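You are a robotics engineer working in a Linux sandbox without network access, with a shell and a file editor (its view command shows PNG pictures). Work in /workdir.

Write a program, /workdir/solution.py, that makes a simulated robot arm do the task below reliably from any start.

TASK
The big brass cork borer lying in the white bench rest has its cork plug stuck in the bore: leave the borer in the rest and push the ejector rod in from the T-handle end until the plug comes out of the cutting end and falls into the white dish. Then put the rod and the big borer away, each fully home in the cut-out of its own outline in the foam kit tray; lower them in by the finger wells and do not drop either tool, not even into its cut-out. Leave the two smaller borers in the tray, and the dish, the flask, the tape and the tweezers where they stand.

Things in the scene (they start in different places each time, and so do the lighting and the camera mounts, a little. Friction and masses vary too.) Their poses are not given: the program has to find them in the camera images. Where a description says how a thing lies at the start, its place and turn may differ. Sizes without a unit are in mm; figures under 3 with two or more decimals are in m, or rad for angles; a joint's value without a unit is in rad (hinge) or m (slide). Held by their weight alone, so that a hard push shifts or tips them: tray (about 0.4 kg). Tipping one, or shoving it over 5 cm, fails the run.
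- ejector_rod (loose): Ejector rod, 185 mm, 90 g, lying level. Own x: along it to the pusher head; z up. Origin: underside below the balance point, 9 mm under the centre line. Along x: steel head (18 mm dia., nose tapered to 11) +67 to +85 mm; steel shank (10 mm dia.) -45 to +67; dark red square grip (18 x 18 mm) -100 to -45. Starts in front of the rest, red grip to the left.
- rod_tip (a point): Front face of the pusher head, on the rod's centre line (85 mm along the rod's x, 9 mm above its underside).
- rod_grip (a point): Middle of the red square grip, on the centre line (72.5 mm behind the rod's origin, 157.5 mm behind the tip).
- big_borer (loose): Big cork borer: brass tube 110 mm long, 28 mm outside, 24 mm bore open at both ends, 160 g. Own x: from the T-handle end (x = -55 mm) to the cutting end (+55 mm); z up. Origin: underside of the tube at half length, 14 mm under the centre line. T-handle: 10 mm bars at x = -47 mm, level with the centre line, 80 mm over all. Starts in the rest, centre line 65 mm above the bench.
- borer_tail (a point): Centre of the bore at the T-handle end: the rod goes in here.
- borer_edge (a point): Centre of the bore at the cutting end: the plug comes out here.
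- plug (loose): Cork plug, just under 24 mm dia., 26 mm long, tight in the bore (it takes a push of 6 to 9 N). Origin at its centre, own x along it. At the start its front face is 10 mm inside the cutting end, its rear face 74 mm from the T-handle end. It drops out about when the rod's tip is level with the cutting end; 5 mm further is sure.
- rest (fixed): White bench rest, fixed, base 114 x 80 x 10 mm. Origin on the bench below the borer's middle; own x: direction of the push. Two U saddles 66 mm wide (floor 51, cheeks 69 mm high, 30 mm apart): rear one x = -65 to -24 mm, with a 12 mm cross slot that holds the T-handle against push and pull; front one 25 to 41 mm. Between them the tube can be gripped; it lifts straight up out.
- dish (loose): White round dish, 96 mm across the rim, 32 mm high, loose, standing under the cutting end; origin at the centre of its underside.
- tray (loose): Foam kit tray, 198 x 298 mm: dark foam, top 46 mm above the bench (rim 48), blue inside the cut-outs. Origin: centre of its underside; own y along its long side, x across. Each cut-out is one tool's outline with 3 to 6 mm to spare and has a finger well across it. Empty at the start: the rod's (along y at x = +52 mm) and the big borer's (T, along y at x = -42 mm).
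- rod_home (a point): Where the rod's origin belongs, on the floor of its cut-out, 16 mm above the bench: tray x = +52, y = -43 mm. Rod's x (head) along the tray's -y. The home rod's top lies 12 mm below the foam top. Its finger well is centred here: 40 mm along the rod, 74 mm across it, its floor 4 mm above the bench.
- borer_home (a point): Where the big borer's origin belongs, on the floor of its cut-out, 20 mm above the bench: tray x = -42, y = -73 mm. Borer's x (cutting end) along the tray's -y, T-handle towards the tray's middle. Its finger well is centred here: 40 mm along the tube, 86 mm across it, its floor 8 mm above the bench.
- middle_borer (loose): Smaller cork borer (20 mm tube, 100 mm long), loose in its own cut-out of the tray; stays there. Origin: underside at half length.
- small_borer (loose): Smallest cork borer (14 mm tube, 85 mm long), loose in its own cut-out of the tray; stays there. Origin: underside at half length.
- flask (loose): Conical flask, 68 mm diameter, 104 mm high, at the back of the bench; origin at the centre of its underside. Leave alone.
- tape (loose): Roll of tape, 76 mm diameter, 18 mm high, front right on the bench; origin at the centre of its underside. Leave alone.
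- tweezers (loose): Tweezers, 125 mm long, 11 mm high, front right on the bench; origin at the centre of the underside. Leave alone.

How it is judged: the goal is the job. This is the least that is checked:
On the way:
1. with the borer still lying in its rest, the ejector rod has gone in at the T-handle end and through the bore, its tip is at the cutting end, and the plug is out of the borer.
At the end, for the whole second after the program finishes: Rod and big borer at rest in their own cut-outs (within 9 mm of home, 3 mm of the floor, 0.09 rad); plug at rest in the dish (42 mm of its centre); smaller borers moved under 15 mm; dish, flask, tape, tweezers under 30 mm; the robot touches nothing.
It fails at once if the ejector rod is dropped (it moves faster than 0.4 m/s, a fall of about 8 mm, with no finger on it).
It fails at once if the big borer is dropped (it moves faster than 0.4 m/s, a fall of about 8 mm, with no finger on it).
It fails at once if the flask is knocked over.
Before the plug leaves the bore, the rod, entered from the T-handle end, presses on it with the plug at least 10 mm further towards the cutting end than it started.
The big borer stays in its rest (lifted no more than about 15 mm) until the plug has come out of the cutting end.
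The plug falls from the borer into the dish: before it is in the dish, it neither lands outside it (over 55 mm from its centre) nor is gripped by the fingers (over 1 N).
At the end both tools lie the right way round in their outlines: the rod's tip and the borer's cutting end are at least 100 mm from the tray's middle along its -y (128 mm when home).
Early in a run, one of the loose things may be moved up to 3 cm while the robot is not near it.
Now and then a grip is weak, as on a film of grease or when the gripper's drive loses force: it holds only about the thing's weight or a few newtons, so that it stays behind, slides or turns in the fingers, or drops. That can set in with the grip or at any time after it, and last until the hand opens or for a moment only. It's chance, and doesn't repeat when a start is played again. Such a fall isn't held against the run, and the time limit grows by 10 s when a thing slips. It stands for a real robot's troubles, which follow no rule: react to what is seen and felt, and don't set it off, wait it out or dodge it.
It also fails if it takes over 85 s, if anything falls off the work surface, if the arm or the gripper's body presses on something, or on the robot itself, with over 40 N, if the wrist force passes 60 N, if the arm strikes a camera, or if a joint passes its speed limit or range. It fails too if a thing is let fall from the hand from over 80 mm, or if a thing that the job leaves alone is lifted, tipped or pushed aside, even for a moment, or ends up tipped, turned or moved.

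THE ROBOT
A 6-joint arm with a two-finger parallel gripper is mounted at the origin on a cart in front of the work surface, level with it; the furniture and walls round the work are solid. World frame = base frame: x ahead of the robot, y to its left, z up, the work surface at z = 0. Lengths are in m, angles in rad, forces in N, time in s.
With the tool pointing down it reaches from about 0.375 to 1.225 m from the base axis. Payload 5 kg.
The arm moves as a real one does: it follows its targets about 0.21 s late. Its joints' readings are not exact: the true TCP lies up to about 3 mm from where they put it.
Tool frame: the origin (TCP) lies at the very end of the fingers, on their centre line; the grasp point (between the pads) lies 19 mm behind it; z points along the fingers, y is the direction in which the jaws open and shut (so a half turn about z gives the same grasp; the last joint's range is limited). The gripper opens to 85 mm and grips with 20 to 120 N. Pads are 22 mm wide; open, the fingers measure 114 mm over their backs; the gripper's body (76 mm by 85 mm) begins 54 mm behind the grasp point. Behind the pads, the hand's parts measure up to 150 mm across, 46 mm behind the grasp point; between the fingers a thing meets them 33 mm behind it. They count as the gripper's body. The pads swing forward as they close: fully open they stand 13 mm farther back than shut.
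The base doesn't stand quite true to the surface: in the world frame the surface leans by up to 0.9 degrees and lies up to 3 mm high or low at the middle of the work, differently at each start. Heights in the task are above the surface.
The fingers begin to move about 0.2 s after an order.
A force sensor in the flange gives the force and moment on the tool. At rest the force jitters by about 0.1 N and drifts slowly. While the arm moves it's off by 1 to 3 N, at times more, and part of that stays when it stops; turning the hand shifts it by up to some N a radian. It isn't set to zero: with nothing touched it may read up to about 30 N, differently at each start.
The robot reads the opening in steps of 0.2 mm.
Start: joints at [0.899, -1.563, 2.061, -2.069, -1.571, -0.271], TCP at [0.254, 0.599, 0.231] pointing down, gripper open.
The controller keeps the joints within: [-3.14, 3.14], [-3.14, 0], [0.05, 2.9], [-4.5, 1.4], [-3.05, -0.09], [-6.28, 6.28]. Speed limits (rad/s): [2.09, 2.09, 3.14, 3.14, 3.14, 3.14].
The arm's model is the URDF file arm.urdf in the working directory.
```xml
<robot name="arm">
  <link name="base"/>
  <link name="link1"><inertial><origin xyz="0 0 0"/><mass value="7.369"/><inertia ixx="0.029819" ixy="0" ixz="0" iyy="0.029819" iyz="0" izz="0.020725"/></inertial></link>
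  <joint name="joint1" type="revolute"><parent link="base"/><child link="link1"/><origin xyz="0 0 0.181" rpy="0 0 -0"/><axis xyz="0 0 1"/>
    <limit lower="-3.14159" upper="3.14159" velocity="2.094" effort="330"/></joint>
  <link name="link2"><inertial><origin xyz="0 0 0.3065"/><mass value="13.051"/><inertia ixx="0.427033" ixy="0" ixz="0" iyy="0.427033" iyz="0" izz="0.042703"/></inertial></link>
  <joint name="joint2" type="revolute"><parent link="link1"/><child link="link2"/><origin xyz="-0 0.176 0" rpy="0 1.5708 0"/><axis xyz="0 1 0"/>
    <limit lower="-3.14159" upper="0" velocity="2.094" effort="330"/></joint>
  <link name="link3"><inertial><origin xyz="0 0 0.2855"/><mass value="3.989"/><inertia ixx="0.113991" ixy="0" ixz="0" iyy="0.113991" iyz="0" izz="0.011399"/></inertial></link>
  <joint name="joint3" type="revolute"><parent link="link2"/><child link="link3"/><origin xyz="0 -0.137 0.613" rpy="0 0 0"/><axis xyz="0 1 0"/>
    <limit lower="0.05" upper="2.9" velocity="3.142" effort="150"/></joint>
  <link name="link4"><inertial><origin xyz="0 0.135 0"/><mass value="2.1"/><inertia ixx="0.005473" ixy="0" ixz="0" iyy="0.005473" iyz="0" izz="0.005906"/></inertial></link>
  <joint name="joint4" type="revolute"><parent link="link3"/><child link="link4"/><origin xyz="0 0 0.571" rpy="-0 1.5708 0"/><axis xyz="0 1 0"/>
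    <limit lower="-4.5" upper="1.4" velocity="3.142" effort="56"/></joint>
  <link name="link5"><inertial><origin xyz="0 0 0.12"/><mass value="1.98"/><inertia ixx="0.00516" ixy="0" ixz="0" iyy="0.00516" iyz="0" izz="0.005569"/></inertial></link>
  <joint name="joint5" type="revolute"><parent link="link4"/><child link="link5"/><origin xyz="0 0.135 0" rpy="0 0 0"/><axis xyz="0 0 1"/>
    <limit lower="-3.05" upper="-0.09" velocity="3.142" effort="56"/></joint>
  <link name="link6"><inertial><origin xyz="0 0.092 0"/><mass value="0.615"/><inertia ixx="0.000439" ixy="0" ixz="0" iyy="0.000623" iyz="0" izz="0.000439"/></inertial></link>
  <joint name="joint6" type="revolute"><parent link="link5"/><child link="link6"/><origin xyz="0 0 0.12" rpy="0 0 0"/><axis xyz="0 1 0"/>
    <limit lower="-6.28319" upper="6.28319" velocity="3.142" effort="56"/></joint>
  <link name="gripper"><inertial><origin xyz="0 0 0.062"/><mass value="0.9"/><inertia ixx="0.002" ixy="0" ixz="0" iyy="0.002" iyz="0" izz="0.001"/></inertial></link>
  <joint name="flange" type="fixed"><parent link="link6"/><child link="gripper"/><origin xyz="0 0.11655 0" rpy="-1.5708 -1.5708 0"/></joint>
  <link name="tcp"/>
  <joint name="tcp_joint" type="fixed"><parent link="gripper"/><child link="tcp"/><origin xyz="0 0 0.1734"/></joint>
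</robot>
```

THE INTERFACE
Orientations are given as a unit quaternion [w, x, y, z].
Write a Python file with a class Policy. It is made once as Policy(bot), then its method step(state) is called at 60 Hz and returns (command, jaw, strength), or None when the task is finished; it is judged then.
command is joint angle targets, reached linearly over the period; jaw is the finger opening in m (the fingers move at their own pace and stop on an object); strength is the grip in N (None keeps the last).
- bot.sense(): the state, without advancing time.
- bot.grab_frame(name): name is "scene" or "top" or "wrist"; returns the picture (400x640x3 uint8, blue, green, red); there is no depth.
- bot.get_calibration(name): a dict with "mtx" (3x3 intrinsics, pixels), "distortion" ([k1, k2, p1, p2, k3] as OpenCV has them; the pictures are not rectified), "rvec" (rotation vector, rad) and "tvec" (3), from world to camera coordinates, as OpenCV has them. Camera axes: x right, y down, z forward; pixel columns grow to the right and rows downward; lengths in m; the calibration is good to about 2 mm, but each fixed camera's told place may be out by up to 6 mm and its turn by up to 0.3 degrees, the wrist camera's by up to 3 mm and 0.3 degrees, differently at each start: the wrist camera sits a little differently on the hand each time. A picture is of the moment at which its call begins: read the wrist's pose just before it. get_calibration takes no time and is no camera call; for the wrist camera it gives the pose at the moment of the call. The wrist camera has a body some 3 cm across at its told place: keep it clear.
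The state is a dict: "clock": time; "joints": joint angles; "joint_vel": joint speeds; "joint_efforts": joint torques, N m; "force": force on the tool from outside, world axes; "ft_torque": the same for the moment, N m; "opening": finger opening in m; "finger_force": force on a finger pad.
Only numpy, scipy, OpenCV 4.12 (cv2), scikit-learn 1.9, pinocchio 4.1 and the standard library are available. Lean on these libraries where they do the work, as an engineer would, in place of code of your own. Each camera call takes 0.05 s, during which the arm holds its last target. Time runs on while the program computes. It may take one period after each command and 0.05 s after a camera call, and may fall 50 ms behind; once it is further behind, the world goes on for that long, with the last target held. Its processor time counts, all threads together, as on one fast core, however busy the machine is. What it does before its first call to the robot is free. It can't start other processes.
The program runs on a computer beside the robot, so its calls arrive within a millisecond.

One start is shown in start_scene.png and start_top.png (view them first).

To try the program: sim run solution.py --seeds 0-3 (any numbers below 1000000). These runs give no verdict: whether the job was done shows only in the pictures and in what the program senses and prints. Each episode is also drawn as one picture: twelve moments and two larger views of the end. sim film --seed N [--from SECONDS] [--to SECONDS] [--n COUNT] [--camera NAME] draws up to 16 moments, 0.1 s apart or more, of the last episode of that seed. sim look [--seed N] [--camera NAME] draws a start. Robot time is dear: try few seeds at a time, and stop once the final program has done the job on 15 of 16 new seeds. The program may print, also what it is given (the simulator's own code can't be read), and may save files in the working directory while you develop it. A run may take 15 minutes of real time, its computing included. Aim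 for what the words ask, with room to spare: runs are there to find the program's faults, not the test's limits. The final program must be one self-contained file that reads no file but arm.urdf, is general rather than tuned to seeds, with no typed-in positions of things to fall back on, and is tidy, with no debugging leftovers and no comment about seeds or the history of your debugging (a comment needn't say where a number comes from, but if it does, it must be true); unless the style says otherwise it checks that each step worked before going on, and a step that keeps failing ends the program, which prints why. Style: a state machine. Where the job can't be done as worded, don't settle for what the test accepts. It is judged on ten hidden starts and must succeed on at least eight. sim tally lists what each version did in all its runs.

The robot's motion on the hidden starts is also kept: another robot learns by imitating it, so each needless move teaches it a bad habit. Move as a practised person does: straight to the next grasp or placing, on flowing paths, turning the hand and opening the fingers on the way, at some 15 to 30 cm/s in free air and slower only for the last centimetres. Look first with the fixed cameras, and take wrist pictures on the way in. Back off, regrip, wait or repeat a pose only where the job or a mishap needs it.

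View /workdir/start_scene.png

View /workdir/start_top.png

```bash
cd /workdir; ls -la; cat arm.urdf | head -50; sim --help; nproc; which python python3; python3 -c "import cv2,pinocchio,scipy;print(cv2.__version__)"
```

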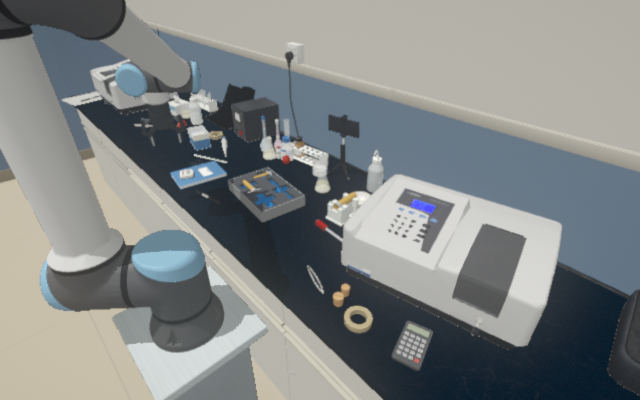

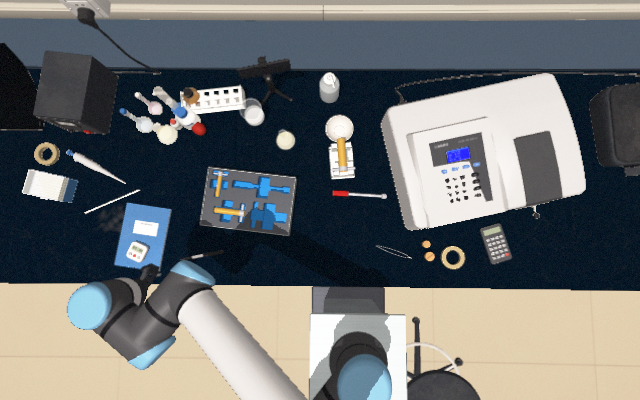

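```text
total 716
drwxr-xr-x  3 agent agent   4096 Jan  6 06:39 .
drwxr-xr-x 23 root  root    4096 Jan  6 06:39 ..
-rw-r--r--  1 agent agent   2861 Jan  1  1970 arm.urdf
drwxr-xr-x  2 agent agent   4096 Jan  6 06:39 pics
-rw-r--r--  1 agent agent 298648 Jan  1  1970 start_scene.png
-rw-r--r--  1 agent agent 417014 Jan  1  1970 start_top.png
<robot name="arm">
  <link name="base"/>
  <link name="link1"><inertial><origin xyz="0 0 0"/><mass value="7.369"/><inertia ixx="0.029819" ixy="0" ixz="0" iyy="0.029819" iyz="0" izz="0.020725"/></inertial></link>
  <joint name="joint1" type="revolute"><parent link="base"/><child link="link1"/><origin xyz="0 0 0.181" rpy="0 0 -0"/><axis xyz="0 0 1"/>
    <limit lower="-3.14159" upper="3.14159" velocity="2.094" effort="330"/></joint>
  <link name="link2"><inertial><origin xyz="0 0 0.3065"/><mass value="13.051"/><inertia ixx="0.427033" ixy="0" ixz="0" iyy="0.427033" iyz="0" izz="0.042703"/></inertial></link>
  <joint name="joint2" type="revolute"><parent link="link1"/><child link="link2"/><origin xyz="-0 0.176 0" rpy="0 1.5708 0"/><axis xyz="0 1 0"/>
    <limit lower="-3.14159" upper="0" velocity="2.094" effort="330"/></joint>
  <link name="link3"><inertial><origin xyz="0 0 0.2855"/><mass value="3.989"/><inertia ixx="0.113991" ixy="0" ixz="0" iyy="0.113991" iyz="0" izz="0.011399"/></inertial></link>
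  <joint name="joint3" type="revolute"><parent link="link2"/><child link="link3"/><origin xyz="0 -0.137 0.613" rpy="0 0 0"/><axis xyz="0 1 0"/>
    <limit lower="0.05" upper="2.9" velocity="3.142" effort="150"/></joint>
  <link name="link4"><inertial><origin xyz="0 0.135 0"/><mass value="2.1"/><inertia ixx="0.005473" ixy="0" ixz="0" iyy="0.005473" iyz="0" izz="0.005906"/></inertial></link>
  <joint name="joint4" type="revolute"><parent link="link3"/><child link="link4"/><origin xyz="0 0 0.571" rpy="-0 1.5708 0"/><axis xyz="0 1 0"/>
    <limit lower="-4.5" upper="1.4" velocity="3.142" effort="56"/></joint>
  <link name="link5"><inertial><origin xyz="0 0 0.12"/><mass value="1.98"/><inertia ixx="0.00516" ixy="0" ixz="0" iyy="0.00516" iyz="0" izz="0.005569"/></inertial></link>
  <joint name="joint5" type="revolute"><parent link="link4"/><child link="link5"/><origin xyz="0 0.135 0" rpy="0 0 0"/><axis xyz="0 0 1"/>
    <limit lower="-3.05" upper="-0.09" velocity="3.142" effort="56"/></joint>
  <link name="link6"><inertial><origin xyz="0 0.092 0"/><mass value="0.615"/><inertia ixx="0.000439" ixy="0" ixz="0" iyy="0.000623" iyz="0" izz="0.000439"/></inertial></link>
  <joint name="joint6" type="revolute"><parent link="link5"/><child link="link6"/><origin xyz="0 0 0.12" rpy="0 0 0"/><axis xyz="0 1 0"/>
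    <limit lower="-6.28319" upper="6.28319" velocity="3.142" effort="56"/></joint>
  <link name="gripper"><inertial><origin xyz="0 0 0.062"/><mass value="0.9"/><inertia ixx="0.002" ixy="0" ixz="0" iyy="0.002" iyz="0" izz="0.001"/></inertial></link>
  <joint name="flange" type="fixed"><parent link="link6"/><child link="gripper"/><origin xyz="0 0.11655 0" rpy="-1.5708 -1.5708 0"/></joint>
  <link name="tcp"/>
  <joint name="tcp_joint" type="fixed"><parent link="gripper"/><child link="tcp"/><origin xyz="0 0 0.1734"/></joint>
</robot>usage: sim [-h] {run,look,film,tally} ...

positional arguments:
  {run,look,film,tally}

options:
  -h, --help            show this help message and exit
4
/bin/python
/bin/python3
4.12.0
```

```bash
cd /workdir; for c in run look film tally; do sim $c --help; done; ls pics; 
mkdir -p dev data; cat > dev/cap.py <<'E'
import numpy as np, cv2, pickle, time
class Policy:
    def __init__(s,bot):
        s.bot=bot
    def step(s,st):
        d={'st':st}
        for n in ['scene','top','wrist']:
            d[n]=(s.bot.grab_frame(n),s.bot.get_calibration(n))
            print(n,d[n][1])
        print(st)
        pickle.dump(d,open('data/start_%d.pkl'%int(time.time()*1000),'wb'))
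        return None
E
time sim run dev/cap.py --seeds 0-1; ls data pics
```

```text
usage: sim run [-h] [--seeds SEEDS] [--film] program

positional arguments:
  program

options:
  -h, --help     show this help message and exit
  --seeds SEEDS
  --film
usage: sim look [-h] [--seed SEED] [--camera CAMERA]

options:
  -h, --help       show this help message and exit
  --seed SEED
  --camera CAMERA
usage: sim film [-h] [--seed SEED] [--from START] [--to STOP] [--n N]
                [--camera CAMERA]

options:
  -h, --help       show this help message and exit
  --seed SEED
  --from START
  --to STOP
  --n N
  --camera CAMERA
usage: sim tally [-h] [program]

positional arguments:
  program

options:
  -h, --help  show this help message and exit
seed 0: ran (1.45 s)
  peaks (forces smoothed over 0.04 s; joint_speed as a share of its limit): {'wrist_N': 0.04, 'joint_speed': 0.0}
  printed:
    scene {'mtx': array([[357.9603178 ,   0.        , 318.88169106],
           [  0.        , 357.9603178 , 199.23237776],
           [  0.        ,   0.        ,   1.        ]]), 'distortion': array([0.02103252, 0.        , 0.        , 0.        , 0.        ]), 'rvec': array([ 2.03336778, -0.7985374 ,  0.38278779]), 'tvec': array([-0.34359944,  0.30920219,  0.98938649])}
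    top {'mtx': array([[428.72077799,   0.        , 321.27408407],
           [  0.        , 428.72077799, 193.42258817],
           [  0.        ,   0.        ,   1.        ]]), 'distortion': array([0.01950417, 0.        , 0.        , 0.        , 0.        ]), 'rvec': array([ 2.1595648 , -2.15467696,  0.12094686]), 'tvec': array([0.12034879, 0.57727792, 1.39657118])}
    wrist {'mtx': array([[354.20812388,   0.        , 326.04279834],
           [  0.        , 354.20812388, 209.52347704],
           [  0.        ,   0.        ,   1.        ]]), 'distortion': array([0.01735896, 0.        , 0.        , 0.        , 0.        ]), 'rvec': array([-2.82007702,  0.57244886,  0.07726095]), 'tvec': array([0.01275576, 0.59245606, 0.55222245])}
    {'clock': 0.0, 'joints': array([ 0.89899883, -1.56330042,  2.0612018 , -2.06879971, -1.57080022,
           -0.27100288]), 'joint_vel': array([ 0.00090374, -0.00046665, -0.00132096, -0.00081014, -0.00056067,
           -0.0002113 ]), 'joint_efforts': array([-2.83299276e-02, -4.25080635e+01, -4.13627823e+01, -4.11871352e+00,
           -1.55201352e-02,  2.29849501e-03]), 'force': array([  8.72413504,  16.66936998, -27.91491566]), 'ft_torque': array([ 0.39618985, -0.50412246, -0.17598515]), 'finger_force': 0.0, 'opening': 0.085481}
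seed 1: ran (1.45 s)
  peaks (forces smoothed over 0.04 s; joint_speed as a share of its limit): {'wrist_N': 0.02, 'joint_speed': 0.0}
  printed:
    scene {'mtx': array([[357.9603178 ,   0.        , 318.88169106],
           [  0.        , 357.9603178 , 199.23237776],
           [  0.        ,   0.        ,   1.        ]]), 'distortion': array([0.02103252, 0.        , 0.        , 0.        , 0.        ]), 'rvec': array([ 2.05364938, -0.78421841,  0.39806722]), 'tvec': array([-0.35857831,  0.32436674,  0.96948661])}
    top {'mtx': array([[428.72077799,   0.        , 321.27408407],
           [  0.        , 428.72077799, 193.42258817],
           [  0.        ,   0.        ,   1.        ]]), 'distortion': array([0.01950417, 0.        , 0.        , 0.        , 0.        ]), 'rvec': array([ 2.1609731 , -2.20232912,  0.09755615]), 'tvec': array([0.11510342, 0.5420518 , 1.41061397])}
    wrist {'mtx': array([[354.20812388,   0.        , 326.04279834],
           [  0.        , 354.20812388, 209.52347704],
           [  0.        ,   0.        ,   1.        ]]), 'distortion': array([0.01735896, 0.        , 0.        , 0.        , 0.        ]), 'rvec': array([-2.82007685,  0.57244911,  0.07726104]), 'tvec': array([0.01275158, 0.59245576, 0.55222147])}
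    {'clock': 0.0, 'joints': array([ 0.89900041, -1.56329918,  2.06119996, -2.06880091, -1.57079972,
           -0.27099935]), 'joint_vel': array([-0.00041991,  0.00054107, -0.00152776, -0.00040231,  0.00244461,
            0.001468  ]), 'joint_efforts': array([-6.77828530e-01, -4.14137394e+01, -4.16879250e+01, -4.14762596e+00,
           -1.67566247e-02,  5.43289409e-03]), 'force': array([  2.4551549 , -15.96156722,  -7.20013178]), 'ft_torque': array([-0.16121311,  0.07218695, -0.1973502 ]), 'finger_force': 0.0, 'opening': 0.085481}
2 run
data:
start_1799217598086.pkl
start_1799217598467.pkl

pics:

real	0m29.897s
user	0m0.033s
sys	0m0.004s
```

```bash
cd /workdir; time sim run dev/cap.py --seeds 2-13 > /tmp/o.txt; tail -3 /tmp/o.txt; ls data pics; sim look --seed 1 --camera top; ls pics
```

```text
           -2.01456846e-04, -8.31141585e-04]), 'joint_efforts': array([-4.98565237e-01, -4.18871044e+01, -4.15545211e+01, -4.13179707e+00,
           -3.76042074e-02, -1.35428757e-03]), 'force': array([-4.28253939, 38.0380337 , 10.7361534 ]), 'ft_torque': array([-0.25158582,  0.12640661, -0.57129548]), 'finger_force': 0.0, 'opening': 0.085481}
12 run
data:
start_1799217598086.pkl
start_1799217598467.pkl
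start_1799217648720.pkl
start_1799217654945.pkl
start_1799217654962.pkl
start_1799217655341.pkl
start_1799217662752.pkl
start_1799217674656.pkl
start_1799217694010.pkl
start_1799217694243.pkl
start_1799217706523.pkl
start_1799217713800.pkl
start_1799217713973.pkl
start_1799217721590.pkl

pics:
picture: /workdir/pics/look_1.png
look_1.png

real	1m58.515s
user	0m0.026s
sys	0m0.013s
```

```bash
cd /workdir; cat > dev/mont.py <<'E'
import pickle,glob,cv2,numpy as np
from scipy.spatial.transform import Rotation as R
fs=sorted(glob.glob('data/start_*.pkl'))
ims=[];ims2=[]
for f in fs:
    d=pickle.load(open(f,'rb'))
    ims.append(cv2.resize(d['top'][0][70:290,170:480],None,fx=2,fy=2,interpolation=cv2.INTER_CUBIC))
    for n in ['top','scene','wrist']:
        c=d[n][1];Rm=R.from_rotvec(c['rvec']).as_matrix();print(n,np.round(-Rm.T@c['tvec'],3),np.round(Rm[2],3),end=' ')
    print()
cv2.imwrite('pics/m.png',np.vstack([np.hstack(ims[i*3:i*3+3]) for i in range(3)]))
cv2.imwrite('pics/w.png',np.hstack([d['wrist'][0],d['scene'][0]]))
E
python dev/mont.py
```

View /workdir/pics/m.png

View /workdir/pics/w.png

```text
top [0.408 0.112 1.456] [ 0.118  0.007 -0.993] scene [-0.158 -0.732  0.795] [ 0.541  0.632 -0.555] wrist [0.268 0.666 0.375] [-0.103 -0.244 -0.964] 
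top [0.425 0.115 1.45 ] [ 0.083 -0.007 -0.997] scene [-0.132 -0.706  0.811] [ 0.541  0.623 -0.564] wrist [0.268 0.666 0.375] [-0.103 -0.244 -0.964] 
top [0.389 0.091 1.476] [ 0.118  0.013 -0.993] scene [-0.165 -0.734  0.796] [ 0.546  0.627 -0.556] wrist [0.268 0.666 0.375] [-0.103 -0.244 -0.964] 
top [0.387 0.099 1.467] [ 0.117  0.007 -0.993] scene [-0.166 -0.718  0.795] [ 0.546  0.634 -0.548] wrist [0.268 0.666 0.375] [-0.103 -0.244 -0.964] 
top [0.384 0.093 1.474] [ 0.126  0.009 -0.992] scene [-0.151 -0.708  0.789] [ 0.559  0.631 -0.538] wrist [0.268 0.666 0.375] [-0.103 -0.244 -0.964] 
top [0.422 0.115 1.449] [ 0.112 -0.011 -0.994] scene [-0.14  -0.701  0.834] [ 0.535  0.609 -0.586] wrist [0.268 0.666 0.375] [-0.103 -0.244 -0.964] 
top [0.407 0.089 1.48 ] [ 0.102  0.007 -0.995] scene [-0.132 -0.7    0.832] [ 0.538  0.622 -0.569] wrist [0.268 0.666 0.375] [-0.103 -0.244 -0.964] 
top [0.39  0.12  1.468] [ 0.124 -0.015 -0.992] scene [-0.169 -0.705  0.823] [ 0.566  0.608 -0.558] wrist [0.268 0.666 0.375] [-0.103 -0.244 -0.964] 
top [0.398 0.105 1.446] [ 0.109 -0.014 -0.994] scene [-0.178 -0.728  0.782] [ 0.572  0.626 -0.53 ] wrist [0.268 0.666 0.375] [-0.103 -0.244 -0.964] 
top [0.396 0.115 1.473] [ 0.119  0.007 -0.993] scene [-0.154 -0.689  0.81 ] [ 0.55   0.614 -0.566] wrist [0.268 0.666 0.375] [-0.103 -0.244 -0.964] 
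top [0.411 0.1   1.482] [ 0.102 -0.007 -0.995] scene [-0.164 -0.709  0.802] [ 0.559  0.616 -0.555] wrist [0.268 0.666 0.375] [-0.103 -0.244 -0.964] 
top [0.376 0.117 1.443] [ 0.141 -0.004 -0.99 ] scene [-0.176 -0.698  0.817] [ 0.546  0.617 -0.566] wrist [0.268 0.666 0.375] [-0.103 -0.244 -0.964] 
top [0.374 0.115 1.478] [ 0.132 -0.007 -0.991] scene [-0.15  -0.705  0.814] [ 0.537  0.619 -0.573] wrist [0.268 0.666 0.375] [-0.103 -0.244 -0.964] 
top [0.42  0.092 1.457] [ 0.093  0.018 -0.996] scene [-0.147 -0.711  0.804] [ 0.54   0.619 -0.57 ] wrist [0.268 0.666 0.375] [-0.103 -0.244 -0.964]
```

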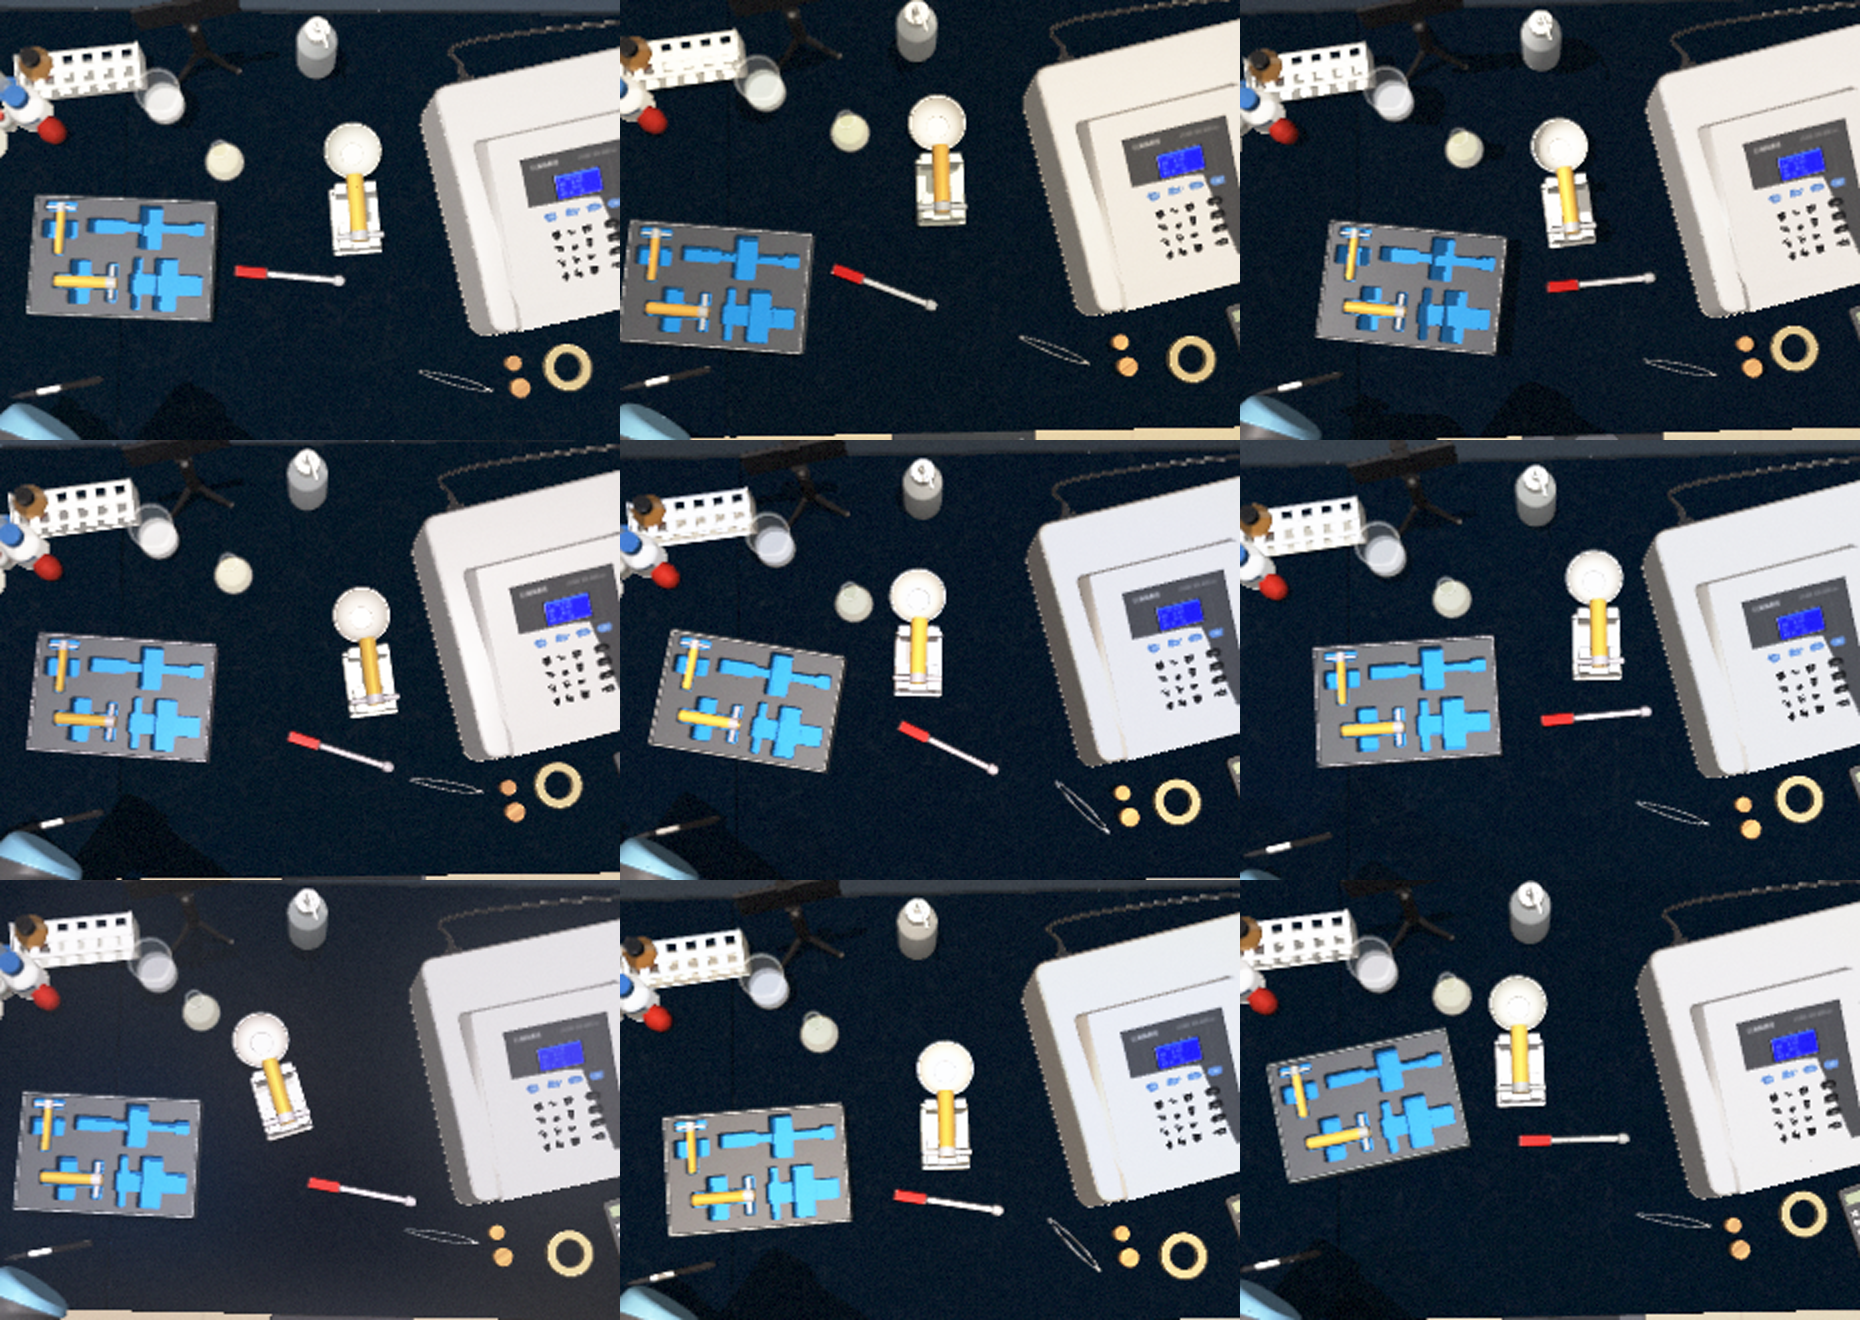

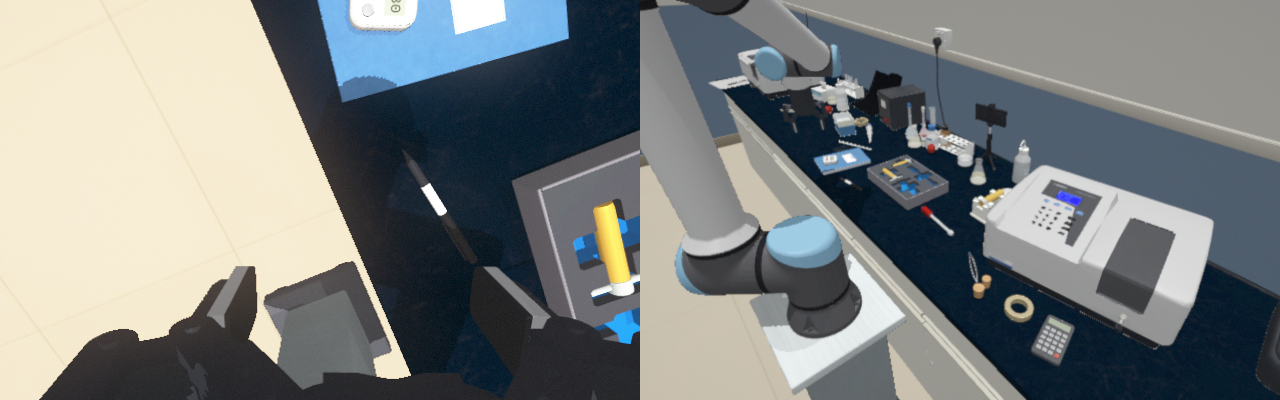

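```bash
cd /workdir; cat > dev/common.py <<'E'
import numpy as np, cv2, pinocchio as pin, pickle, glob
from scipy.spatial.transform import Rotation as Rot
model=pin.buildModelFromUrdf('/workdir/arm.urdf'); data=model.createData(); fid=model.getFrameId('tcp')
def fk(q):
    pin.framesForwardKinematics(model,data,np.asarray(q)); return data.oMf[fid].homogeneous.copy()
def ik(T,q):
    q=q.copy()
    for i in range(10):
        C=fk(q); e=np.r_[T[:3,3]-C[:3,3],pin.log3(T[:3,:3]@C[:3,:3].T)]
        if abs(e).max()<1e-6:break
        q+=np.linalg.solve(pin.computeFrameJacobian(model,data,q,fid,pin.LOCAL_WORLD_ALIGNED),e)
    return q
def camT(c):
    T=np.eye(4);T[:3,:3]=Rot.from_rotvec(c['rvec']).as_matrix();T[:3,3]=c['tvec'];return np.linalg.inv(T)
def pose(p):
    T=np.eye(4);T[:3,:3]=Rot.from_euler('z',p[3]).as_matrix()@np.diag([1,-1,-1]);T[:3,3]=p[:3];return T
def ortho(img,c,z,x0,x1,y0,y1,res):
    xs=np.arange(x1,x0,-res);ys=np.arange(y1,y0,-res)
    X,Y=np.meshgrid(xs,ys,indexing='ij');P=np.stack([X,Y,0*X+z],-1).reshape(-1,3)
    uv=cv2.projectPoints(P,c['rvec'],c['tvec'],c['mtx'],c['distortion'])[0].reshape(X.shape+(2,)).astype('f4')
    return cv2.remap(img,uv,None,cv2.INTER_CUBIC)
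E
cat > /tmp/a.py <<'E'
import sys;sys.path.insert(0,'dev')
from common import *
np.set_printoptions(precision=4,suppress=True)
ims=[]
for f in sorted(glob.glob('data/start_*.pkl')):
    d=pickle.load(open(f,'rb'))
    T=fk(d['st']['joints']);
    ims.append(cv2.resize(d['wrist'][0][250:350,180:580],None,fx=2,fy=2,interpolation=cv2.INTER_CUBIC))
print(T,np.linalg.inv(T)@camT(d['wrist'][1]))
cv2.imwrite('pics/m.png',np.vstack([np.hstack(ims[i*2:i*2+2]) for i in range(7)]))
d=pickle.load(open(sorted(glob.glob('data/start_*.pkl'))[0],'rb'))
cv2.imwrite('pics/w.png',ortho(*d['top'],0.03,0.3,1.1,-0.4,0.7,0.001))
E
python /tmp/a.py
```

View /workdir/pics/m.png

View /workdir/pics/w.png

```text
[[ 0.3901  0.9208  0.0001  0.2536]
 [ 0.9208 -0.3901  0.0001  0.5985]
 [ 0.0001  0.     -1.      0.2313]
 [ 0.      0.      0.      1.    ]] [[ 0.0003 -0.9642 -0.2652  0.0677]
 [ 1.      0.0003  0.     -0.0129]
 [ 0.     -0.2652  0.9642 -0.144 ]
 [ 0.      0.      0.      1.    ]]
```

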